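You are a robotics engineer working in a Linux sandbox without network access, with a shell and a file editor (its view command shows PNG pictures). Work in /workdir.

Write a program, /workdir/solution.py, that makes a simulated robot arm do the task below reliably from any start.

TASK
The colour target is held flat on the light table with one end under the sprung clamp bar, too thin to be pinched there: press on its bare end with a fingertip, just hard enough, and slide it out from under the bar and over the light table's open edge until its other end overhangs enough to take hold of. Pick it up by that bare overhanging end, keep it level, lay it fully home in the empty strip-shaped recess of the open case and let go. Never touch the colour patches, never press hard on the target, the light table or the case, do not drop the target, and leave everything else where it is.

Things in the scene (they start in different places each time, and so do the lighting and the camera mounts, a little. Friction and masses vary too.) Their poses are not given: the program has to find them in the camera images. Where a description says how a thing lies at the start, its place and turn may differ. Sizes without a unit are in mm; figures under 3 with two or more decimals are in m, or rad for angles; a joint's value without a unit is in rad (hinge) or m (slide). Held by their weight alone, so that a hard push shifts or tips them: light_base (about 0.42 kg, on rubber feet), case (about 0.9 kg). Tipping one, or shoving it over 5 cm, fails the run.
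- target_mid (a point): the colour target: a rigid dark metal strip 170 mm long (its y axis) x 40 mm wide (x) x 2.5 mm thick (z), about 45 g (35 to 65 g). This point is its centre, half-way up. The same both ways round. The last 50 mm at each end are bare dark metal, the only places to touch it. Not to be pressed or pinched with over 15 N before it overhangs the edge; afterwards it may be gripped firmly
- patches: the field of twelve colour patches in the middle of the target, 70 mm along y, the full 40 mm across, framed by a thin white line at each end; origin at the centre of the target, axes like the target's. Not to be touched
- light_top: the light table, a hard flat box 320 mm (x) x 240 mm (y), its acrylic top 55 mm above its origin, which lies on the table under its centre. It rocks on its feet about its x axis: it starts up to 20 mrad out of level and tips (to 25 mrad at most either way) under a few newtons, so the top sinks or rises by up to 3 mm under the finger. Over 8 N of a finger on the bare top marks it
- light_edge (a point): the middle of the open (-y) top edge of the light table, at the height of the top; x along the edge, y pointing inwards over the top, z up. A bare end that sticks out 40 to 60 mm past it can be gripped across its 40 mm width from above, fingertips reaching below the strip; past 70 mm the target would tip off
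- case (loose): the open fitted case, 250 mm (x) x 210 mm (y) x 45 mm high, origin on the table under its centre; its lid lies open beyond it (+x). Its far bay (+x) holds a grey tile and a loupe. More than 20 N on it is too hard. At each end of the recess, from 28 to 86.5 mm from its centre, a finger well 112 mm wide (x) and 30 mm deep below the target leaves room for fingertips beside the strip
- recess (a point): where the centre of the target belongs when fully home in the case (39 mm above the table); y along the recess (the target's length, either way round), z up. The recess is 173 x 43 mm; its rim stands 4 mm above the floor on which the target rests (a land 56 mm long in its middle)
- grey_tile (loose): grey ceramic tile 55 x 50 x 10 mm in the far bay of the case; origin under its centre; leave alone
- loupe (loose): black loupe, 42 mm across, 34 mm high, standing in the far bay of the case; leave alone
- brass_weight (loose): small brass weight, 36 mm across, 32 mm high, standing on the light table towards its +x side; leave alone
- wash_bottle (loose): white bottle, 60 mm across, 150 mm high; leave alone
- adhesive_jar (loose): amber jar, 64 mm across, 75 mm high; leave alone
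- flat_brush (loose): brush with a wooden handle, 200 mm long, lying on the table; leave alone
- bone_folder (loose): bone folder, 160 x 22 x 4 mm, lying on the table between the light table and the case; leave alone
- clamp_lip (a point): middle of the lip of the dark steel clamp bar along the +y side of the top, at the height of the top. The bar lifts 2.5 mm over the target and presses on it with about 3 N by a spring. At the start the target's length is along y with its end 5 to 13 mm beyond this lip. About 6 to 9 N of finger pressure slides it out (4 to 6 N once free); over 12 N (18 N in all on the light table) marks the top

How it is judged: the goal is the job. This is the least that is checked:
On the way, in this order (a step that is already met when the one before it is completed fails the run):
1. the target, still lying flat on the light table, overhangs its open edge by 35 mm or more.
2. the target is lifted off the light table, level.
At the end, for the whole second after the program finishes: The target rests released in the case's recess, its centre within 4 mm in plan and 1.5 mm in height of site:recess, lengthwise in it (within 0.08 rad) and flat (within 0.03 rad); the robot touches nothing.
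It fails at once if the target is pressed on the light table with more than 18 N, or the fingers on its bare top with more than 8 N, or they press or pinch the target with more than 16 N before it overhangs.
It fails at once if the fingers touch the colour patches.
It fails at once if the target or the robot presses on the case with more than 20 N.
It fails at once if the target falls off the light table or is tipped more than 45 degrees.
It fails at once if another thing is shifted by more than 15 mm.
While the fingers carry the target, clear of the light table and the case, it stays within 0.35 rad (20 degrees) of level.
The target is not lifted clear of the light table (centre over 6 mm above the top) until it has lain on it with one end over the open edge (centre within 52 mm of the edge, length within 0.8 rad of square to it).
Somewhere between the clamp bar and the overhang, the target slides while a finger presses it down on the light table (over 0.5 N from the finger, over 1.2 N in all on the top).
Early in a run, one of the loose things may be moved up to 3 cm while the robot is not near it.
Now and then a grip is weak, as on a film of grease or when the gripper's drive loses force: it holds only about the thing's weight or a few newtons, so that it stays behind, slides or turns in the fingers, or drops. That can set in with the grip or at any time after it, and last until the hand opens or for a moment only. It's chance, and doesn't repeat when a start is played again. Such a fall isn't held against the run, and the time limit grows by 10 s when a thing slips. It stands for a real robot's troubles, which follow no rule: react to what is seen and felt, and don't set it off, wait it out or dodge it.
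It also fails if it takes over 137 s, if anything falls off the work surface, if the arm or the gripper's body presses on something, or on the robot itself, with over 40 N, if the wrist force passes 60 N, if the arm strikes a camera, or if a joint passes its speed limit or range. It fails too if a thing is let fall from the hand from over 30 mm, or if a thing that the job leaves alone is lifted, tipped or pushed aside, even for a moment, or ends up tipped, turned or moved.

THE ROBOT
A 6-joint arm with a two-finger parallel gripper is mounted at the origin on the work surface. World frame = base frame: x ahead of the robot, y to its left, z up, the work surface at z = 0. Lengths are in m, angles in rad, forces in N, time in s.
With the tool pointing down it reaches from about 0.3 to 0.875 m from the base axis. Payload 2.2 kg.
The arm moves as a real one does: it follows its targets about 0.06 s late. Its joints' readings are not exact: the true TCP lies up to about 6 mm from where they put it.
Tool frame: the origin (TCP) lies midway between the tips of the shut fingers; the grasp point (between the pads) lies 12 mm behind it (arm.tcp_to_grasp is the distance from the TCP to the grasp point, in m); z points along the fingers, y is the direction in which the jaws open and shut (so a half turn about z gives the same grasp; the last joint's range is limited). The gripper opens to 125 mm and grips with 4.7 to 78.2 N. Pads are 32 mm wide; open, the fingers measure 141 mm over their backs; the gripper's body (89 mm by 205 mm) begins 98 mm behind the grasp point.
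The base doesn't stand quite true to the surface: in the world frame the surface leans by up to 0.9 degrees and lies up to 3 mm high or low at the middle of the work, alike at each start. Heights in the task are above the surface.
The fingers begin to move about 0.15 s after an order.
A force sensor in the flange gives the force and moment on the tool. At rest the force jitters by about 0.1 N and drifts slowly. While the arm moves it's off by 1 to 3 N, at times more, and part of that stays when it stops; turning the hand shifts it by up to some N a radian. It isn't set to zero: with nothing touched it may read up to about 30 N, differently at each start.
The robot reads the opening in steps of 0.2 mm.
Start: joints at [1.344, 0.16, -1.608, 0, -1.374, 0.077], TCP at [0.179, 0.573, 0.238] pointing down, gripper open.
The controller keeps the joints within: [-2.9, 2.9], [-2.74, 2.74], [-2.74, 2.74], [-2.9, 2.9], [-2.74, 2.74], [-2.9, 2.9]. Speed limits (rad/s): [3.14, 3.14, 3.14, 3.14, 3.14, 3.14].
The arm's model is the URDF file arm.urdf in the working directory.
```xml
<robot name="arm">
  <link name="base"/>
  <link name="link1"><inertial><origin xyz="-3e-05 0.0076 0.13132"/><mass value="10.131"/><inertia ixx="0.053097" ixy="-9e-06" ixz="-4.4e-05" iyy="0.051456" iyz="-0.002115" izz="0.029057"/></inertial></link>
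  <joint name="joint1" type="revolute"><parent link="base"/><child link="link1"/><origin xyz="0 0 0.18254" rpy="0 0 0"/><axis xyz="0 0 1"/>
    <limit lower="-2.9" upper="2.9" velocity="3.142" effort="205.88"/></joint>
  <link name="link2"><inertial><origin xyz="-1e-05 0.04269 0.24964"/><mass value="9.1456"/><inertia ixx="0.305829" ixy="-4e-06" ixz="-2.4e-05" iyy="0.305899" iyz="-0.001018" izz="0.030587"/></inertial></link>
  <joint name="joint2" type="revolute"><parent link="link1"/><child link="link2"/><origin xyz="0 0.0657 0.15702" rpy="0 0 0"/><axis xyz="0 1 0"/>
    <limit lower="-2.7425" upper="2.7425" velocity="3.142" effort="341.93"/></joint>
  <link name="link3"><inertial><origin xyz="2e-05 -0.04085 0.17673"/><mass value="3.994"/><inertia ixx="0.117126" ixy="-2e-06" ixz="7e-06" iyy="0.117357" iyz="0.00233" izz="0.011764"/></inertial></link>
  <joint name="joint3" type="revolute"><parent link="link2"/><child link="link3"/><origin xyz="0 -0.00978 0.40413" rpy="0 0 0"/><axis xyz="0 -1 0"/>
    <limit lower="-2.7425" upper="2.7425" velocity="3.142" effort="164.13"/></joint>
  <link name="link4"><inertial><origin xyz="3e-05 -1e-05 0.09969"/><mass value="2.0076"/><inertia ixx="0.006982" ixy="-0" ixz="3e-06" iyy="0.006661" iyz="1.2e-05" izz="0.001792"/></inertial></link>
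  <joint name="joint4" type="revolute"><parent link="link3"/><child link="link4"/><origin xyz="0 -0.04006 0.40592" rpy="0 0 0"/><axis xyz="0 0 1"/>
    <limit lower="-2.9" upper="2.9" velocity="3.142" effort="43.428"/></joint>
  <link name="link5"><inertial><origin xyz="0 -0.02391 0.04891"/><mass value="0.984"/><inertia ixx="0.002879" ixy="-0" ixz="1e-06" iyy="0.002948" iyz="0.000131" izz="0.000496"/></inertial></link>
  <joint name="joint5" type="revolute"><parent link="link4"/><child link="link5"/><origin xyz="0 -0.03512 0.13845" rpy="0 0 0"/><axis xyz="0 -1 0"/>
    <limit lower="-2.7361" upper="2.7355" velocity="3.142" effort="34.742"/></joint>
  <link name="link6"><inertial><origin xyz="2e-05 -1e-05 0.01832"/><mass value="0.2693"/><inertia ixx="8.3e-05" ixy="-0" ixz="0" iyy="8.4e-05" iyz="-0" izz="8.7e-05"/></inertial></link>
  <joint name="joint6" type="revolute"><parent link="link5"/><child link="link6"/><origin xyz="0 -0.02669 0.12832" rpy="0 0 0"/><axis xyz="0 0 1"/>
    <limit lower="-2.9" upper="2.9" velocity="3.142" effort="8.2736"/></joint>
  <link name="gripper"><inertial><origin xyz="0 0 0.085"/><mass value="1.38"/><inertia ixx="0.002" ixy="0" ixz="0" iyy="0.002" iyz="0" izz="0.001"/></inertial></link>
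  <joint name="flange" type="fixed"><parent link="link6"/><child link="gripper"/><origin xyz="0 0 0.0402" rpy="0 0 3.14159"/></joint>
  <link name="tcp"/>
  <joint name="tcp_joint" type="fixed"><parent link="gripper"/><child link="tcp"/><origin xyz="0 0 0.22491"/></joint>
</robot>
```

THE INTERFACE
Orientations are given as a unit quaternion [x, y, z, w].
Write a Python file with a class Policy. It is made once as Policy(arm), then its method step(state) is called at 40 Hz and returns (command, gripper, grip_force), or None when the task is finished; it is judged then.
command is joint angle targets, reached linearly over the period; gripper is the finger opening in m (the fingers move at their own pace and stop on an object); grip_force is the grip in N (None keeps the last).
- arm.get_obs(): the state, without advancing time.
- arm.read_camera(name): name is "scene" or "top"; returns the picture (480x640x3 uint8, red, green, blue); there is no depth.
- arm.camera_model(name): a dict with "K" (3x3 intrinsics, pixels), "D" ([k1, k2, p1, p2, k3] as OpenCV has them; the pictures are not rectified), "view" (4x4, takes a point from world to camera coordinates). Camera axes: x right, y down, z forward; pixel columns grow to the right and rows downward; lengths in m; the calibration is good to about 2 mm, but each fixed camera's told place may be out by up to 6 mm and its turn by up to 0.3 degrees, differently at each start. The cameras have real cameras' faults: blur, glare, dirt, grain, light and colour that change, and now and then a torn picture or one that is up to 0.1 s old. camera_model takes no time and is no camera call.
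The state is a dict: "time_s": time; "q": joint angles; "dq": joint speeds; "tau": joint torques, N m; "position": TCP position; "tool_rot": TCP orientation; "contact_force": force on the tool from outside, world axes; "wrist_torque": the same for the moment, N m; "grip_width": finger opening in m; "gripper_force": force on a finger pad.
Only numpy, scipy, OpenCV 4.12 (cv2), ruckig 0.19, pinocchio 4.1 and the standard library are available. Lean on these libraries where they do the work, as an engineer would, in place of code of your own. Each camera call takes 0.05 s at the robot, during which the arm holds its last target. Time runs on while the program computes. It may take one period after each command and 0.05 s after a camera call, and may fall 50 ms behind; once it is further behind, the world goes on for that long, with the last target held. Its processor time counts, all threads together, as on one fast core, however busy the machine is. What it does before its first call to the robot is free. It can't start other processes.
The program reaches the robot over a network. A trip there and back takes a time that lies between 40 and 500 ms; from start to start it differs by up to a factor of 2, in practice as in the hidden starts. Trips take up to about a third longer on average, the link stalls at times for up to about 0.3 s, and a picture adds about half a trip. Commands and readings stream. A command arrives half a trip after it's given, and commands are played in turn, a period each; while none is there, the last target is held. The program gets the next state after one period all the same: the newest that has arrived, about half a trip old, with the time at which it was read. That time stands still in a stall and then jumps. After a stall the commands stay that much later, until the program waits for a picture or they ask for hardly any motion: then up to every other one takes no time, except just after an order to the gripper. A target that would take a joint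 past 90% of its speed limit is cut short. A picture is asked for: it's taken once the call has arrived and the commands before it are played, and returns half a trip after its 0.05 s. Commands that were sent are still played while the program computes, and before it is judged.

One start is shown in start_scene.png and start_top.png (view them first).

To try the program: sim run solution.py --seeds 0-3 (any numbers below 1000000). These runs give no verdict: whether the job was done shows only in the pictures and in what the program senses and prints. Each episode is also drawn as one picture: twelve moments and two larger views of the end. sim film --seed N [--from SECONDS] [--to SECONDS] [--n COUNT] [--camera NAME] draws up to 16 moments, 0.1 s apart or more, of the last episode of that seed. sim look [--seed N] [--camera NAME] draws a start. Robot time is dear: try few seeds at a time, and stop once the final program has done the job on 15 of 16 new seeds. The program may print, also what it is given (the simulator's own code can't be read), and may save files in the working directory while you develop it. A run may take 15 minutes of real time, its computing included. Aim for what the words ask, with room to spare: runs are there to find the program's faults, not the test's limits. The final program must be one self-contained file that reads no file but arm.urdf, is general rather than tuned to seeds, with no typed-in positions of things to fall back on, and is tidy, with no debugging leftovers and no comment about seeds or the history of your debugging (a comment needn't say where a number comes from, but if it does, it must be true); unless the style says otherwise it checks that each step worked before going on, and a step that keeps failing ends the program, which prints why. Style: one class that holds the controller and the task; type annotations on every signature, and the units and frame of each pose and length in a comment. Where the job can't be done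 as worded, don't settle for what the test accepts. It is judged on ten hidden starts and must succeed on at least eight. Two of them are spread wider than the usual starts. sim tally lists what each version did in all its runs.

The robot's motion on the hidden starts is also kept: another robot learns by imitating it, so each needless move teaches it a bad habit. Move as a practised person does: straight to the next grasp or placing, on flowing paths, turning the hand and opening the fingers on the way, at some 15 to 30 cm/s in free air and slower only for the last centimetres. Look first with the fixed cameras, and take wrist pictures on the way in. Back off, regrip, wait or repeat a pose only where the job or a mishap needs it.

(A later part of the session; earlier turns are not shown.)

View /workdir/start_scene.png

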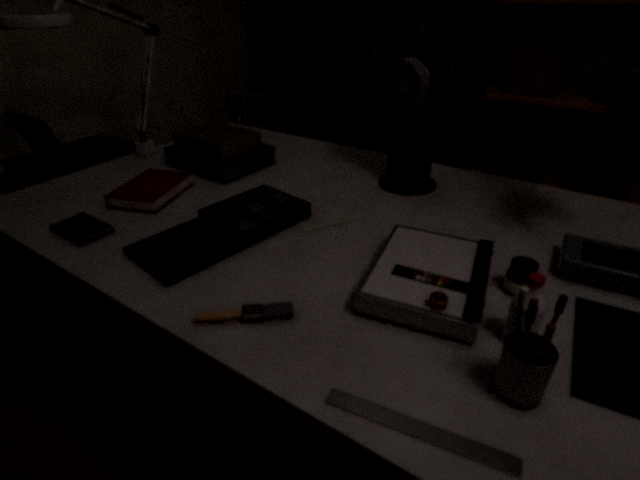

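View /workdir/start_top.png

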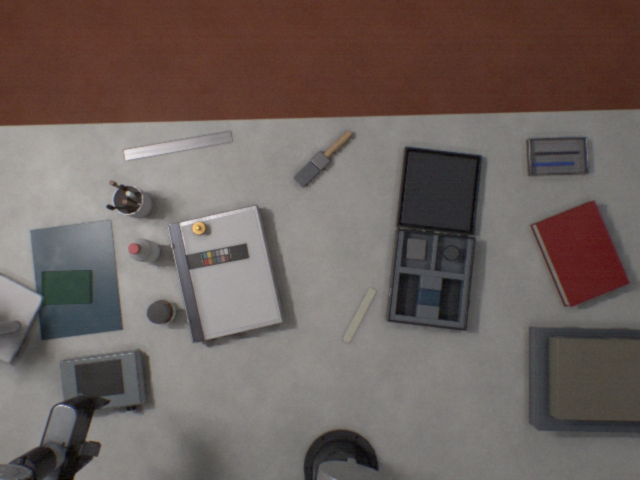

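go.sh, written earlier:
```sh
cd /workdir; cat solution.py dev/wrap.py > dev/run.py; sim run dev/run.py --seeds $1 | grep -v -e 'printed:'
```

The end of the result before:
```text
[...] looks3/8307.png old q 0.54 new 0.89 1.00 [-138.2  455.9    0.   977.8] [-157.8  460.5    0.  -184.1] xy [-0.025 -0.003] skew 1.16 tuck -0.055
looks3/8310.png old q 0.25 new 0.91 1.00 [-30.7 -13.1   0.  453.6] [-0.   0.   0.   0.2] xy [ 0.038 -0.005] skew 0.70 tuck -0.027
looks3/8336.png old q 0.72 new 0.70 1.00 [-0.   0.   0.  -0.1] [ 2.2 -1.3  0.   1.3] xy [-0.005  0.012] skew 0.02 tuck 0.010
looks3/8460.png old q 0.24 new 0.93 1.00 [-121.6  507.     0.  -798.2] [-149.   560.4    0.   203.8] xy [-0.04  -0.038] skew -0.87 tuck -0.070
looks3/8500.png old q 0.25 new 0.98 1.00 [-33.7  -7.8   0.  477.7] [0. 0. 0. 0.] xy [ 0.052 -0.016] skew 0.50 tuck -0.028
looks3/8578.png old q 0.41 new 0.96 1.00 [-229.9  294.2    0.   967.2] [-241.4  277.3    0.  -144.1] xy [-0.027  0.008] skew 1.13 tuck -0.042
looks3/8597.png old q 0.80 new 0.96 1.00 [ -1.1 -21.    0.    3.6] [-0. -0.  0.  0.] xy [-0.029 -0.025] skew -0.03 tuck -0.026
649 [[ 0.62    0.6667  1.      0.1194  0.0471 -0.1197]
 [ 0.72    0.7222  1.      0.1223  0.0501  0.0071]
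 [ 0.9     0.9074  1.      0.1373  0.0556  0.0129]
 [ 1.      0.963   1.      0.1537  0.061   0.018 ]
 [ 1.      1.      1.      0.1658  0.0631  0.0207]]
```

```bash
cd /workdir && bash dev/go.sh 7011,8014 2>&1 | cut -c1-200
```

```text
seed 7011: ran (31.75 s, 0.51 s of it while the program computed)
  peaks (forces smoothed over 0.04 s; joint_speed as a share of its limit): {'wrist_N': 6.62, 'joint_speed': 0.49}
    id 66248
    0.4 target [ 629.6  275.5   57.5 -430.2] recess [ 521.4 -228.9   41.8 -132.8] tuck -21.0
    4.8 offs [6.  3.9] [ 3.2 10.1] pitch 21 q 1.00 0.84
    9.1 creep True z 55.6 above floor 8.1
    9.1 drag True F min/med/max [0. 0. 0.]
    11.1 drag True F min/med/max [3.5 6.2 7.4]
    11.9 slip [  0.6   0.   -0.9 -25. ] q 0.95 over 15.0
    13.6 drag True F min/med/max [4.3 5.1 5.8]
    14.4 slip [  1.1  -0.2   0.4 -23.1] q 0.90 over 53.0
    19.5 lag [-1.4 -1.8] [-1.3 -1.9 18.6] m 0.80 w 39.5 depth 11.4
    22.8 held [ 1.  -1.5  6. ] m 0.95 off [ 1.2 -1.7  5.7] excess 26.3 F -0.4
    27.1 creep True z 27.7 above floor 2.8
    27.8 held [-0.1 -0.1  3.4] m 0.95 off [ 0.3  0.2 -3.8] excess -2.2 F 3.6
    30.3 home? True [  0.4   0.1 -10.6] m 0.94
    The target is in the recess.
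seed 8014: ran (34.31 s, 0.56 s of it while the program computed)
  peaks (forces smoothed over 0.04 s; joint_speed as a share of its limit): {'wrist_N': 9.64, 'joint_speed': 0.51}
    id 61072
    0.5 target [ 525.3  314.5   57.5 1169.4] recess [ 495.8 -343.9   41.8  119.9] tuck -88.2
    4.3 offs [0.8 7.1] [-9.1  1.3] pitch 18 q 0.90 1.00
    8.2 creep True z 57.2 above floor 9.7
    8.9 drag True F min/med/max [3.6 6.2 6.7]
    12.7 drag True F min/med/max [5.7 8.2 9.7]
    13.5 slip [  1.6   2.7   3.3 -23.5] q 0.80 over 15.0
    15.2 drag True F min/med/max [7.5 8.4 9.8]
    16.2 slip [  1.9   2.7  -4.5 -18.6] q 0.90 over 53.0
    21.4 lag [-0.3  1.1] [-0.4  1.1 11.8] m 0.77 w 39.5 depth 11.5
    25.2 held [ 1.  -2.2 10.5] m 0.91 off [ 0.7 -1.7  9.7] excess 25.9 F 0.0
    29.7 creep True z 27.5 above floor 2.8
    30.3 held [-0.4 -0.2  6.8] m 0.91 off [ 0.2 -0.1 -4. ] excess -2.2 F 4.4
    32.7 home? True [ 0.3 -0.2 -6.8] m 0.91
    The target is in the recess.
seed 7011 drawn, picture: /workdir/pics/film_92_7011.png
seed 8014 drawn, picture: /workdir/pics/film_92_8014.png
2 run
```

View /workdir/pics/film_92_8014.png

```bash
cd /workdir && bash dev/go.sh 8029,8236,8460,8597 2>&1 | cut -c1-200
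```

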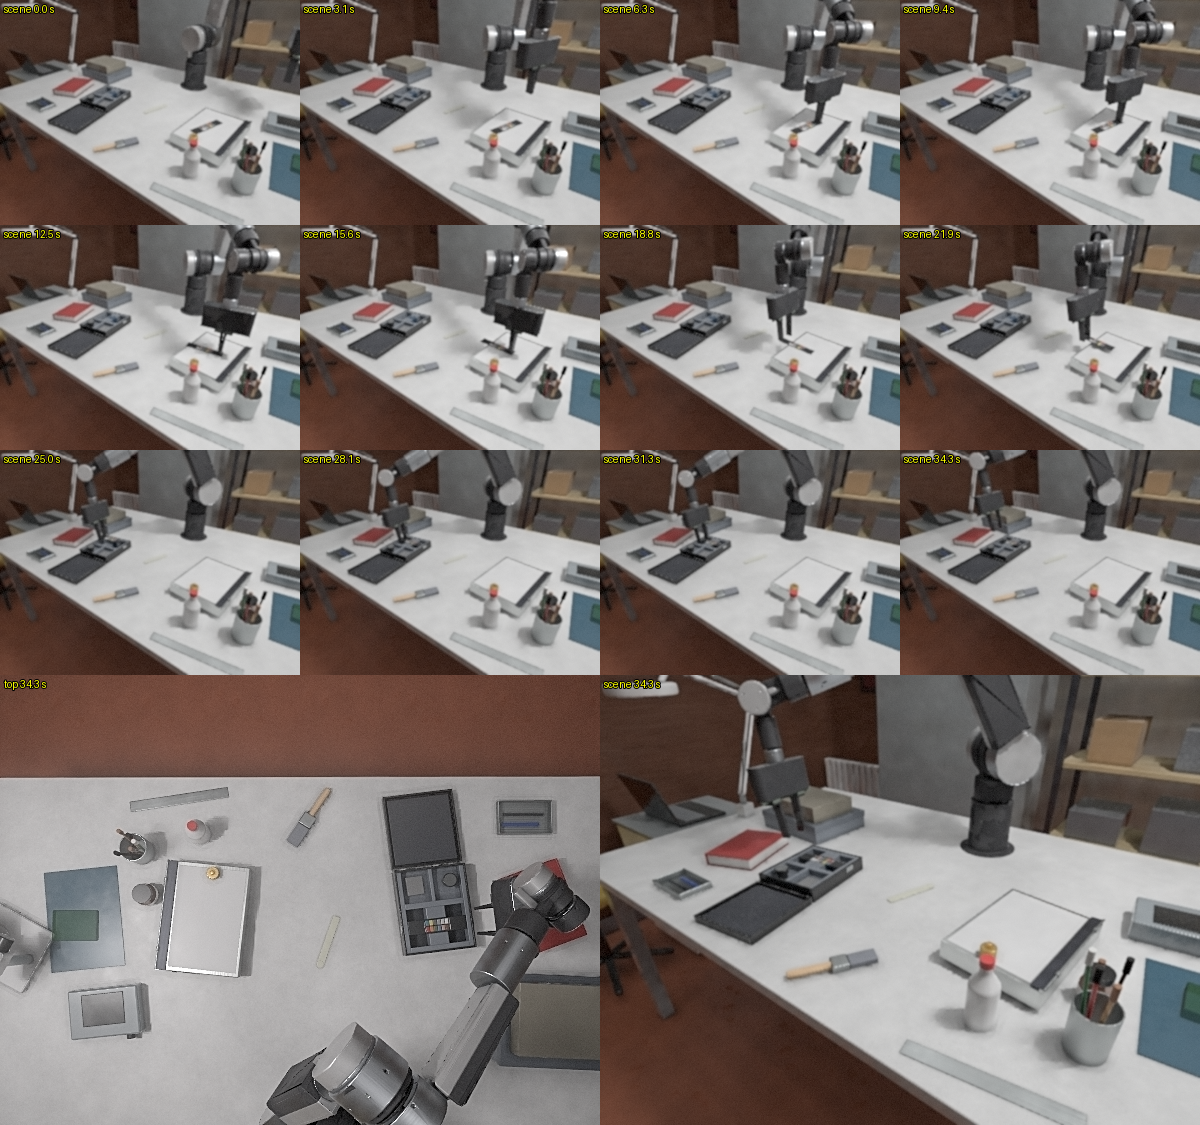

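```text
seed 8029: ran (30.07 s, 0.51 s of it while the program computed)
  peaks (forces smoothed over 0.04 s; joint_speed as a share of its limit): {'wrist_N': 9.5, 'joint_speed': 0.53}
    id 62068
    0.3 target [506.4 175.   57.5 773.8] recess [ 399.4 -169.    41.8 -179.3] tuck -53.9
    4.1 offs [1.2 0.4] [2.4 9.1] pitch 14 q 0.85 1.00
    7.2 creep True z 57.6 above floor 10.1
    8.8 drag True F min/med/max [3.7 5.9 6.4]
    11.8 drag True F min/med/max [5.6 8.6 9.6]
    12.4 slip [ -0.8   0.4   0.  -14.2] q 1.00 over 15.0
    14.2 drag True F min/med/max [6.3 7.4 9.6]
    14.8 slip [-1.  -0.2  0.2 -9.8] q 1.00 over 53.0
    19.5 lag [-4.3 -1.3] [-4. -2.  0.] m 0.62 w 39.5 depth 11.8
    21.9 held [ 0.2 -2.1 12.4] m 0.97 off [ 0.2 -2.4  9.2] excess 26.6 F -1.0
    26.1 creep True z 26.3 above floor 1.9
    26.5 held [-0.5  0.  11.3] m 0.97 off [ 0.3  0.3 -0.7] excess -2.8 F 2.9
    28.6 home? True [ 0.6  0.3 -7.2] m 0.97
    The target is in the recess.
seed 8236: ran (41.38 s, 0.66 s of it while the program computed)
  peaks (forces smoothed over 0.04 s; joint_speed as a share of its limit): {'wrist_N': 12.32, 'joint_speed': 0.53}
    id 39405
    0.4 target [ 520.8  112.5   57.5 1181.2] recess [ 516.9 -235.7   41.8 -192.1] tuck -122.5
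    4.5 offs [4.  8.7] [-7.  -2.7] pitch 11 q 1.00 1.00
    8.7 creep True z 57.0 above floor 9.5
    10.8 drag True F min/med/max [3.9 5.  6.9]
    13.4 drag False F min/med/max [ 4.  10.1 11.9]
    The target did not follow the finger; pressing again.
    15.2 offs [3.5 9.3] [-7.6 -2.1] pitch -4 q 1.00 0.80
    18.7 creep True z 57.5 above floor 10.0
    18.7 drag True F min/med/max [0. 0. 0.]
    20.2 drag True F min/med/max [ 3.7 10.4 11.4]
    20.9 slip [  0.9  -2.7   1.2 -11.4] q 0.95 over 25.0
    22.4 drag True F min/med/max [ 6.4  8.5 10.7]
    23.2 slip [  2.2   1.3  -1.2 -14.1] q 0.95 over 53.0
    28.3 lag None [  4.9   5.  -46.8] m 0.44 w 39.5 depth 11.3
    31.0 held [4.1 2.9 0.9] m 0.96 off [ 3.8  2.9 -2.4] excess 25.8 F -0.1
    32.9 creep True z 33.4 above floor 8.5
    33.5 held [ 0.3 -0.5  0.5] m 0.96 off [ 1.4 -1.3 -0. ] excess 3.6 F 3.6
    36.8 creep True z 32.0 above floor 7.0
    37.4 held [ 0.4 -0.5  0.8] m 0.96 off [ 0.3 -0.2  0.5] excess 2.1 F 4.3
    39.8 home? True [ 0.3 -0.3 -2.8] m 0.96
    The target is in the recess.
seed 8460: ran (31.48 s, 0.57 s of it while the program computed)
  peaks (forces smoothed over 0.04 s; joint_speed as a share of its limit): {'wrist_N': 9.48, 'joint_speed': 0.52}
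    id 21598
    0.4 target [ 480.2  180.5   57.5 -911.8] recess [ 457.3 -277.1   41.8 -259.9] tuck -73.4
    5.0 offs [1.  6.2] [4.9 3.9] pitch -3 q 0.75 0.88
    8.6 creep True z 57.5 above floor 10.0
    8.6 drag True F min/med/max [0. 0. 0.]
    11.2 drag True F min/med/max [3.6 5.6 7.5]
    11.9 slip [  1.1   0.5 -41.1 -25. ] q 0.90 over 14.5
    13.7 drag True F min/med/max [4.2 5.  6. ]
    14.5 slip [ -2.1  -1.   -0.6 -18.7] q 0.85 over 53.0
    19.5 lag [-2.3 -1.4] [-2.2 -1.6 -1.9] m 0.72 w 40.0 depth 11.1
    22.6 held [ 1.5 -2.7 33.8] m 0.96 off [ 1.5 -2.3 33.2] excess 25.9 F -0.2
    27.2 creep True z 26.6 above floor 1.5
    27.7 held [-1.3 -0.2 30. ] m 0.95 off [ 0.7 -0.3 -5.1] excess -3.3 F 6.3
    30.0 home? True [  1.6  -0.4 -15.3] m 0.95
    The target is in the recess.
seed 8597: ran (27.93 s, 0.57 s of it while the program computed)
  peaks (forces smoothed over 0.04 s; joint_speed as a share of its limit): {'wrist_N': 7.01, 'joint_speed': 0.51}
    id 74508
    0.3 target [533.8 170.6  57.5 -41.4] recess [ 468.2 -289.    41.8  -49.3] tuck -27.9
    4.4 offs [ 4.4 13.4] [0.3 7.6] pitch 10 q 0.90 0.96
    8.3 creep True z 56.3 above floor 8.8
    9.1 drag True F min/med/max [3.6 5.9 7. ]
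    9.8 slip [  0.6   3.7  -3.6 -23.2] q 0.85 over 2.3
    11.9 drag True F min/med/max [4.8 5.6 6.1]
    12.6 slip [  0.7   3.7  -5.  -24.1] q 0.90 over 53.0
    17.4 lag None [-3.   2.6 59.6] m 0.45 w 39.5 depth 11.2
    20.3 held [ 0.6 -3.   4.7] m 0.93 off [ 0.8 -2.8  3.6] excess 25.7 F -1.1
    23.9 creep True z 27.9 above floor 2.8
    24.3 held [-0.3  0.6  4.1] m 0.92 off [ 0.1  0.6 -1. ] excess -2.1 F 3.8
    26.4 home? True [0.5 0.6 1.4] m 0.91
    The target is in the recess.
seed 8029 drawn, picture: /workdir/pics/film_96_8029.png
seed 8236 drawn, picture: /workdir/pics/film_96_8236.png
seed 8460 drawn, picture: /workdir/pics/film_96_8460.png
seed 8597 drawn, picture: /workdir/pics/film_96_8597.png
4 run
```

```bash
cd /workdir && python -c "
import pickle,numpy as np
np.set_printoptions(precision=2,suppress=True,linewidth=200)
for i in ('39405','62068'):
    L=pickle.load(open('data/r_%s.pkl'%i,'rb'))['log'];print(i)
    k0=[k for k,l in enumerate(L) if 'creep' in l[2]][0];F0=np.median([l[0]['contact_force'] for l in L[k0-30:k0]],axis=0)
    for k,(st,g,n,h,o) in enumerate(L):
        if k%8==0 and k>k0+30 and st['time_s']<(24.5 if i=='39405' else 16): print('%.1f %-14s'%(st['time_s'],n[-14:]),'xy',(h[:2]*1e3).round(0),'yaw %.2f z %.2f goal-z %.2f'%(h[3],h[2]*1e3,(g[2]-h[2])*1e3),np.array(st['contact_force'])-F0,np.array(st['dq'])[:3].round(3)*10)
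"
```

```text
39405
6.3 sh/creep/creep xy [450. 131.] yaw 1.18 z 59.18 goal-z -0.68 [-0.    0.29  0.28] [ 0.    0.03 -0.03]
6.4 sh/creep/creep xy [451. 131.] yaw 1.18 z 59.19 goal-z -0.69 [0.29 0.56 0.32] [-0.01 -0.01 -0.02]
6.6 sh/creep/creep xy [451. 131.] yaw 1.18 z 59.15 goal-z -0.65 [0.1  0.44 0.19] [ 0.   -0.02 -0.04]
6.8 sh/creep/creep xy [450. 131.] yaw 1.18 z 58.59 goal-z -0.53 [0.01 0.35 0.12] [0.   0.03 0.01]
7.1 sh/creep/creep xy [450. 131.] yaw 1.18 z 58.49 goal-z -0.53 [ 0.01  0.14 -0.05] [ 0.01 -0.   -0.  ]
7.2 sh/creep/creep xy [450. 131.] yaw 1.18 z 58.35 goal-z -0.53 [-0.2   0.53  0.1 ] [0.   0.07 0.  ]
7.4 sh/creep/creep xy [450. 131.] yaw 1.18 z 57.91 goal-z -0.53 [-0.08  0.14 -0.07] [-0.01 -0.   -0.02]
7.7 sh/creep/creep xy [450. 131.] yaw 1.18 z 57.88 goal-z -0.54 [-0.14 -0.1  -0.09] [-0.    0.01 -0.01]
7.9 sh/creep/creep xy [450. 131.] yaw 1.18 z 57.38 goal-z -0.53 [ 0.16  0.33 -0.34] [ 0.    0.02 -0.05]
8.0 sh/creep/creep xy [450. 131.] yaw 1.18 z 57.29 goal-z -0.57 [ 0.64  0.38 -0.16] [-0.01 -0.   -0.  ]
8.3 sh/creep/creep xy [450. 131.] yaw 1.18 z 57.13 goal-z -0.53 [ 0.04 -0.03  0.83] [0.01 0.03 0.01]
8.5 sh/creep/creep xy [450. 131.] yaw 1.18 z 57.09 goal-z -0.54 [-0.62  0.15  2.63] [ 0. -0.  0.]
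8.7 sh/creep/creep xy [450. 131.] yaw 1.18 z 57.04 goal-z -0.53 [-0.37 -0.14  3.6 ] [-0.   -0.01 -0.01]
8.8 square_up/drag xy [450. 131.] yaw 1.18 z 57.00 goal-z -0.05 [-0.76 -0.43  5.43] [-0.    0.    0.01]
9.1 square_up/drag xy [450. 131.] yaw 1.18 z 56.98 goal-z -0.02 [-0.93  0.15  6.36] [-0.01 -0.    0.  ]
9.3 square_up/drag xy [450. 131.] yaw 1.18 z 56.98 goal-z -0.01 [-1.08 -0.03  6.28] [-0.01 -0.    0.01]
9.4 square_up/drag xy [450. 131.] yaw 1.18 z 56.98 goal-z 0.00 [1.31 1.25 5.44] [ 0.   -0.26 -0.26]
9.7 square_up/drag xy [447. 131.] yaw 1.18 z 56.99 goal-z 0.01 [1.45 0.29 4.83] [ 0.26 -0.55 -0.55]
9.8 square_up/drag xy [441. 132.] yaw 1.18 z 57.01 goal-z -0.00 [1.8  0.46 4.88] [ 0.39 -0.78 -0.78]
10.1 square_up/drag xy [433. 133.] yaw 1.18 z 57.03 goal-z -0.02 [ 1.75 -1.08  4.11] [ 0.38 -0.82 -0.81]
10.2 square_up/drag xy [426. 134.] yaw 1.18 z 57.06 goal-z -0.03 [ 1.89 -0.47  4.57] [ 0.37 -0.81 -0.78]
10.5 square_up/drag xy [418. 134.] yaw 1.18 z 57.08 goal-z -0.05 [ 1.48 -0.12  4.67] [ 0.38 -0.83 -0.79]
10.7 square_up/drag xy [412. 135.] yaw 1.18 z 57.08 goal-z -0.04 [1.24 0.43 4.82] [ 0.4  -0.83 -0.79]
10.9 square_up/drag xy [404. 136.] yaw 1.18 z 57.09 goal-z -0.06 [1.45 0.06 4.54] [ 0.34 -0.68 -0.62]
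11.1 square_up/drag xy [400. 136.] yaw 1.18 z 57.09 goal-z -0.03 [1.54 0.02 4.56] [ 0.22 -0.43 -0.38]
11.2 square_up/drag xy [398. 137.] yaw 1.18 z 57.09 goal-z 0.04 [ 1.15 -0.19  4.34] [ 0.08 -0.17 -0.15]
11.5 square_up/drag xy [397. 137.] yaw 1.17 z 57.10 goal-z 0.14 [ 1.06 -0.29  5.19] [0.1  0.03 0.03]
11.7 square_up/drag xy [397. 138.] yaw 1.14 z 57.03 goal-z 0.34 [ 0.62 -1.62  9.08] [0.22 0.26 0.23]
11.8 square_up/drag xy [398. 140.] yaw 1.11 z 57.06 goal-z 0.48 [-0.36 -1.26  9.75] [0.3  0.37 0.35]
12.1 square_up/drag xy [401. 146.] yaw 1.01 z 57.16 goal-z 0.51 [-0.9  -2.32 11.04] [0.37 0.61 0.59]
12.2 square_up/drag xy [404. 150.] yaw 0.94 z 57.25 goal-z 0.51 [-1.39 -2.26 10.95] [0.32 0.64 0.61]
12.5 square_up/drag xy [408. 156.] yaw 0.84 z 57.37 goal-z 0.29 [-0.65 -1.77  9.82] [0.23 0.67 0.65]
12.6 square_up/drag xy [411. 159.] yaw 0.77 z 57.41 goal-z 0.18 [-0.04 -1.1  10.8 ] [0.2  0.69 0.67]
12.8 square_up/drag xy [415. 163.] yaw 0.70 z 57.48 goal-z 0.04 [-0.59 -1.73 11.19] [0.15 0.72 0.7 ]
13.1 square_up/drag xy [420. 167.] yaw 0.60 z 57.48 goal-z 0.14 [-1.06 -1.43 11.95] [0.08 0.72 0.73]
13.3 square_up/drag xy [426. 171.] yaw 0.51 z 57.47 goal-z 0.22 [-0.22 -1.05 11.81] [0.03 0.73 0.72]
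13.5 t_fingers/move xy [431. 173.] yaw 0.43 z 57.44 goal-z 0.96 [-0.46 -1.7  12.25] [0.   0.73 0.74]
13.7 t_fingers/move xy [436. 176.] yaw 0.35 z 57.41 goal-z 10.97 [ 0.1  -1.73 11.37] [0.01 0.73 0.74]
13.8 t_fingers/move xy [440. 178.] yaw 0.30 z 57.38 goal-z 28.12 [-0.06 -1.93 11.97] [-0.03  0.71  0.74]
14.0 t_fingers/move xy [443. 179.] yaw 0.26 z 57.41 goal-z 37.56 [ 2.37 -0.58  5.95] [-0.01 -0.16 -0.1 ]
14.3 t_fingers/move xy [443. 179.] yaw 0.26 z 72.16 goal-z 24.65 [ 2.15 -1.48  0.44] [-0.06 -1.5   0.92]
14.4 t_fingers/hold xy [445. 180.] yaw 0.26 z 86.35 goal-z 10.51 [ 1.97 -1.17  0.44] [-0.06 -1.04  0.59]
15.3 _out/push/move xy [445. 179.] yaw 0.26 z 96.85 goal-z -0.04 [ 1.96 -1.13 -0.34] [-0.   -0.01  0.  ]
15.5 _out/push/move xy [445. 179.] yaw 0.26 z 96.85 goal-z -6.88 [ 2.06 -1.27 -0.65] [-0.01 -0.01  0.01]
15.7 _out/push/move xy [445. 179.] yaw 0.26 z 96.85 goal-z -25.16 [ 2.   -1.27 -0.56] [-0.  0.  0.]
15.9 _out/push/move xy [446. 179.] yaw 0.26 z 96.52 goal-z -36.17 [ 2.51 -1.1   0.24] [ 0.02  0.17 -0.12]
16.1 sh/creep/creep xy [444. 178.] yaw 0.26 z 84.97 goal-z -25.47 [ 2.34 -1.58  1.71] [ 0.24  0.81 -0.5 ]
16.3 sh/creep/creep xy [441. 178.] yaw 0.26 z 65.95 goal-z -6.45 [ 1.96 -0.98 -0.89] [ 0.09  1.12 -0.68]
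16.5 sh/creep/creep xy [441. 178.] yaw 0.26 z 59.13 goal-z -0.13 [ 2.11 -1.46 -0.08] [ 0.03 -0.01  0.06]
16.7 sh/creep/creep xy [441. 179.] yaw 0.26 z 59.31 goal-z -0.84 [ 2.2  -1.12 -0.08] [-0.01 -0.02  0.04]
16.9 sh/creep/creep xy [441. 179.] yaw 0.26 z 59.22 goal-z -0.75 [ 2.21 -1.14 -0.35] [ 0.01 -0.01  0.04]
17.1 sh/creep/creep xy [442. 179.] yaw 0.26 z 59.27 goal-z -0.80 [ 2.2  -0.94 -0.26] [-0.01  0.   -0.  ]
17.3 sh/creep/creep xy [441. 179.] yaw 0.26 z 58.91 goal-z -0.65 [ 1.98 -1.33  0.08] [0.01 0.03 0.01]
17.4 sh/creep/creep xy [441. 179.] yaw 0.26 z 58.79 goal-z -0.65 [ 1.6  -1.16 -0.15] [ 0.    0.03 -0.01]
17.7 sh/creep/creep xy [441. 179.] yaw 0.26 z 58.54 goal-z -0.65 [ 2.18 -1.38  0.19] [-0.    0.02  0.01]
17.9 sh/creep/creep xy [441. 179.] yaw 0.26 z 58.32 goal-z -0.64 [ 2.67 -0.89 -0.01] [-0.    0.06 -0.02]
18.1 sh/creep/creep xy [441. 179.] yaw 0.26 z 57.92 goal-z -0.65 [ 2.45 -1.2  -0.06] [-0.01  0.04 -0.02]
18.3 sh/creep/creep xy [441. 179.] yaw 0.26 z 57.79 goal-z -0.66 [ 2.28 -1.22 -0.27] [ 0.   -0.01 -0.01]
18.5 sh/creep/creep xy [441. 179.] yaw 0.26 z 57.60 goal-z -0.66 [ 1.81 -1.16  1.51] [ 0.    0.03 -0.  ]
18.7 square_up/drag xy [441. 179.] yaw 0.26 z 57.53 goal-z -0.33 [ 1.61 -0.95  4.2 ] [-0. -0.  0.]
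18.9 square_up/drag xy [441. 179.] yaw 0.26 z 57.46 goal-z -0.19 [ 1.07 -0.73  5.92] [-0.    0.02  0.03]
19.1 square_up/drag xy [441. 179.] yaw 0.26 z 57.41 goal-z -0.15 [ 0.81 -0.74  7.09] [-0.01  0.01 -0.  ]
19.3 square_up/drag xy [441. 179.] yaw 0.25 z 57.36 goal-z -0.10 [ 0.31 -1.34 10.83] [0.01 0.11 0.08]
19.5 square_up/drag xy [443. 180.] yaw 0.22 z 57.31 goal-z -0.05 [ 0.62 -1.36 10.22] [0.  0.3 0.3]
19.7 square_up/drag xy [447. 181.] yaw 0.17 z 57.26 goal-z 0.02 [ 0.97 -1.91 10.52] [-0.11  0.54  0.57]
19.9 square_up/drag xy [452. 182.] yaw 0.10 z 57.22 goal-z 0.11 [ 0.27 -2.06 10.69] [-0.22  0.68  0.73]
20.1 square_up/drag xy [458. 183.] yaw 0.01 z 57.16 goal-z 0.17 [ 1.07 -1.3   8.93] [-0.25  0.63  0.68]
20.3 _out/push/drag xy [467. 182.] yaw -0.10 z 57.14 goal-z 0.08 [ 0.66 -1.39 10.01] [-0.19  0.41  0.43]
21.1 _out/push/drag xy [467. 182.] yaw -0.10 z 57.14 goal-z 0.04 [ 0.42 -1.53 10.11] [0.01 0.01 0.  ]
21.4 _out/push/drag xy [467. 182.] yaw -0.10 z 57.15 goal-z 0.16 [ 0.6  -1.82 10.41] [ 0.   -0.    0.01]
21.6 _out/push/drag xy [467. 182.] yaw -0.10 z 57.13 goal-z 0.32 [ 0.44 -0.39  9.56] [-0.1   0.01 -0.  ]
21.8 _out/push/drag xy [468. 180.] yaw -0.10 z 57.28 goal-z 0.38 [ 2.61 -0.06  6.34] [-0.33 -0.21 -0.21]
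22.0 _out/push/drag xy [467. 175.] yaw -0.10 z 57.41 goal-z 0.44 [2.98 0.55 6.71] [-0.5  -0.32 -0.31]
22.2 _out/push/drag xy [466. 168.] yaw -0.10 z 57.61 goal-z 0.26 [ 2.81 -0.19  6.17] [-0.61 -0.38 -0.37]
22.4 _out/push/hold xy [466. 162.] yaw -0.10 z 57.78 goal-z 0.07 [ 2.48 -0.34  6.1 ] [-0.49 -0.29 -0.29]
23.3 rhanging/reach xy [465. 155.] yaw -0.10 z 57.93 goal-z 0.01 [ 2.8  -0.1   6.48] [-0.   -0.01 -0.01]
23.4 rhanging/reach xy [465. 155.] yaw -0.10 z 57.92 goal-z 4.61 [ 2.8  -0.23  6.45] [-0.01 -0.   -0.  ]
23.6 rhanging/reach xy [465. 155.] yaw -0.10 z 57.93 goal-z 18.13 [ 2.46 -0.02  6.68] [ 0. -0.  0.]
23.9 rhanging/reach xy [464. 155.] yaw -0.10 z 58.23 goal-z 30.14 [ 3.08 -1.74 -0.94] [-0.1  -0.36 -0.18]
24.1 rhanging/reach xy [462. 151.] yaw -0.07 z 68.10 goal-z 25.36 [ 2.75 -0.99 -1.65] [-0.46 -1.71 -0.05]
24.3 rhanging/reach xy [464. 145.] yaw 0.02 z 80.82 goal-z 14.14 [ 3.56  0.85 -3.09] [-1.2  -2.09 -1.59]
24.4 rhanging/reach xy [461. 127.] yaw 0.21 z 90.48 goal-z 4.32 [ 1.93 -0.79  0.03] [-2.04 -2.56 -1.8 ]
62068
5.8 sh/creep/creep xy [455. 226.] yaw 0.77 z 58.96 goal-z -0.63 [-0.3  -0.31 -0.65] [-0.01  0.01  0.04]
6.0 sh/creep/creep xy [455. 226.] yaw 0.77 z 58.76 goal-z -0.58 [-0.14  0.1  -0.32] [ 0.01  0.02 -0.  ]
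6.2 sh/creep/creep xy [455. 226.] yaw 0.77 z 58.45 goal-z -0.58 [-0.06 -0.1  -0.15] [ 0.    0.02 -0.03]
6.4 sh/creep/creep xy [455. 226.] yaw 0.77 z 58.17 goal-z -0.58 [-0.47 -0.03  0.68] [-0.    0.02 -0.  ]
6.6 sh/creep/creep xy [455. 226.] yaw 0.77 z 58.08 goal-z -0.58 [-0.7  -0.33  1.75] [-0.    0.03  0.  ]
6.7 sh/creep/creep xy [455. 226.] yaw 0.77 z 57.87 goal-z -0.58 [-0.29  0.71  2.07] [ 0.01  0.   -0.01]
6.9 sh/creep/creep xy [455. 227.] yaw 0.77 z 57.72 goal-z -0.58 [-0.62  0.92  2.55] [ 0.01  0.02 -0.01]
7.2 sh/creep/creep xy [455. 227.] yaw 0.77 z 57.60 goal-z -0.59 [-0.3   0.81  3.84] [-0.01  0.    0.  ]
7.3 square_up/drag xy [455. 227.] yaw 0.77 z 57.54 goal-z -0.07 [-0.12  1.02  4.7 ] [0.   0.01 0.01]
7.6 square_up/drag xy [455. 227.] yaw 0.77 z 57.42 goal-z -0.03 [-0.12  0.85  5.49] [-0.    0.01 -0.  ]
7.8 square_up/drag xy [454. 226.] yaw 0.77 z 57.32 goal-z 0.01 [1.47 0.95 6.22] [ 0.16 -0.22 -0.27]
8.0 square_up/drag xy [450. 227.] yaw 0.77 z 57.02 goal-z 0.02 [ 1.36 -0.27  5.67] [ 0.3  -0.44 -0.5 ]
8.2 square_up/drag xy [445. 227.] yaw 0.77 z 56.97 goal-z -0.02 [ 1.1  -0.74  6.2 ] [ 0.43 -0.6  -0.65]
8.3 square_up/drag xy [440. 228.] yaw 0.77 z 56.96 goal-z 0.02 [1.19 0.23 5.68] [ 0.48 -0.66 -0.72]
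8.5 square_up/drag xy [433. 230.] yaw 0.77 z 56.97 goal-z 0.04 [ 1.49 -0.11  6.12] [ 0.49 -0.66 -0.71]
8.8 square_up/drag xy [426. 231.] yaw 0.77 z 56.99 goal-z 0.01 [1.63 0.24 5.77] [ 0.31 -0.44 -0.47]
9.0 square_up/drag xy [423. 231.] yaw 0.77 z 57.01 goal-z -0.04 [ 1.2  -0.34  5.87] [ 0.18 -0.24 -0.26]
9.2 square_up/drag xy [421. 232.] yaw 0.77 z 56.99 goal-z -0.04 [ 1.63 -0.4   5.89] [-0.02  0.03  0.04]
9.4 square_up/drag xy [422. 232.] yaw 0.76 z 56.94 goal-z -0.01 [ 0.87 -0.91  8.16] [-0.    0.08  0.05]
9.5 square_up/drag xy [422. 232.] yaw 0.73 z 56.88 goal-z 0.05 [-0.25  0.    8.89] [-0.01  0.27  0.27]
9.8 square_up/drag xy [425. 234.] yaw 0.67 z 56.83 goal-z 0.12 [-0.9   0.02  8.73] [-0.11  0.42  0.44]
10.0 square_up/drag xy [429. 235.] yaw 0.59 z 56.76 goal-z 0.21 [-1.18  0.84  8.95] [-0.19  0.47  0.48]
10.2 square_up/drag xy [434. 235.] yaw 0.51 z 56.72 goal-z 0.27 [-1.28  0.37  9.14] [-0.24  0.46  0.49]
10.2 square_up/drag xy [435. 235.] yaw 0.49 z 56.72 goal-z 0.31 [-1.85 -0.34  8.37] [-0.24  0.46  0.48]
10.6 square_up/drag xy [441. 235.] yaw 0.38 z 56.70 goal-z 0.39 [-1.55  0.32  8.67] [-0.12  0.15  0.18]
10.7 square_up/drag xy [444. 234.] yaw 0.33 z 56.70 goal-z 0.44 [-2.86  0.9   8.35] [-0.32  0.46  0.51]
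10.9 square_up/drag xy [449. 233.] yaw 0.26 z 56.67 goal-z 0.54 [-1.08  0.46  9.33] [-0.36  0.45  0.49]
11.2 square_up/drag xy [455. 232.] yaw 0.17 z 56.67 goal-z 0.62 [-1.78  1.06  8.61] [-0.4   0.42  0.48]
11.4 square_up/drag xy [460. 230.] yaw 0.08 z 56.68 goal-z 0.67 [-2.02  1.08  8.27] [-0.43  0.41  0.46]
11.6 square_up/drag xy [465. 227.] yaw 0.01 z 56.70 goal-z 0.73 [-1.65  1.34  8.15] [-0.46  0.39  0.43]
11.8 square_up/drag xy [470. 225.] yaw -0.07 z 56.74 goal-z 0.72 [-2.67  1.22  8.17] [-0.46  0.35  0.41]
11.9 square_up/hold xy [474. 223.] yaw -0.12 z 56.77 goal-z 0.70 [-2.08  1.19  8.27] [-0.34  0.23  0.27]
12.7 _out/push/drag xy [477. 220.] yaw -0.17 z 56.81 goal-z 0.10 [-2.1   1.89  7.81] [ 0.01 -0.   -0.  ]
12.9 _out/push/drag xy [477. 220.] yaw -0.17 z 56.79 goal-z 0.25 [-2.97  1.96  8.98] [-0.01  0.    0.  ]
13.1 _out/push/drag xy [478. 219.] yaw -0.17 z 56.84 goal-z 0.38 [-1.8   2.9   7.97] [-0.21 -0.11 -0.12]
13.3 _out/push/drag xy [477. 216.] yaw -0.17 z 56.94 goal-z 0.47 [-1.34  2.69  7.33] [-0.32 -0.29 -0.34]
13.5 _out/push/drag xy [476. 212.] yaw -0.17 z 57.07 goal-z 0.58 [-1.23  2.8   7.28] [-0.45 -0.4  -0.43]
13.7 _out/push/drag xy [475. 204.] yaw -0.17 z 57.28 goal-z 0.58 [-1.91  1.9   6.86] [-0.53 -0.46 -0.5 ]
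13.9 _out/push/drag xy [474. 198.] yaw -0.17 z 57.46 goal-z 0.55 [-1.9   2.23  6.77] [-0.53 -0.45 -0.49]
14.1 _out/push/drag xy [472. 190.] yaw -0.17 z 57.70 goal-z 0.31 [-1.2   2.29  6.18] [-0.42 -0.34 -0.36]
14.3 _out/push/hold xy [472. 186.] yaw -0.17 z 57.80 goal-z 0.21 [-1.71  1.95  6.61] [-0.29 -0.22 -0.24]
14.9 rhanging/reach xy [471. 183.] yaw -0.17 z 57.85 goal-z 1.40 [-1.29  1.75  6.43] [ 0.01  0.01 -0.02]
15.1 rhanging/reach xy [471. 183.] yaw -0.17 z 57.84 goal-z 10.77 [-1.31  1.65  6.51] [ 0.01 -0.   -0.01]
15.3 rhanging/reach xy [469. 182.] yaw -0.17 z 58.77 goal-z 24.55 [-1.88  0.45 -1.25] [-0.13 -0.62 -0.06]
15.5 rhanging/reach xy [469. 178.] yaw -0.13 z 71.25 goal-z 20.34 [-2.08  0.89 -0.58] [-0.49 -1.99 -0.11]
15.7 rhanging/reach xy [469. 165.] yaw 0.04 z 87.13 goal-z 7.40 [-1.53  0.89 -0.39] [-1.45 -2.95 -2.01]
15.9 rhanging/reach xy [464. 144.] yaw 0.27 z 93.57 goal-z 1.40 [-2.12 -0.94  0.16] [-1.81 -2.18 -1.75]
```

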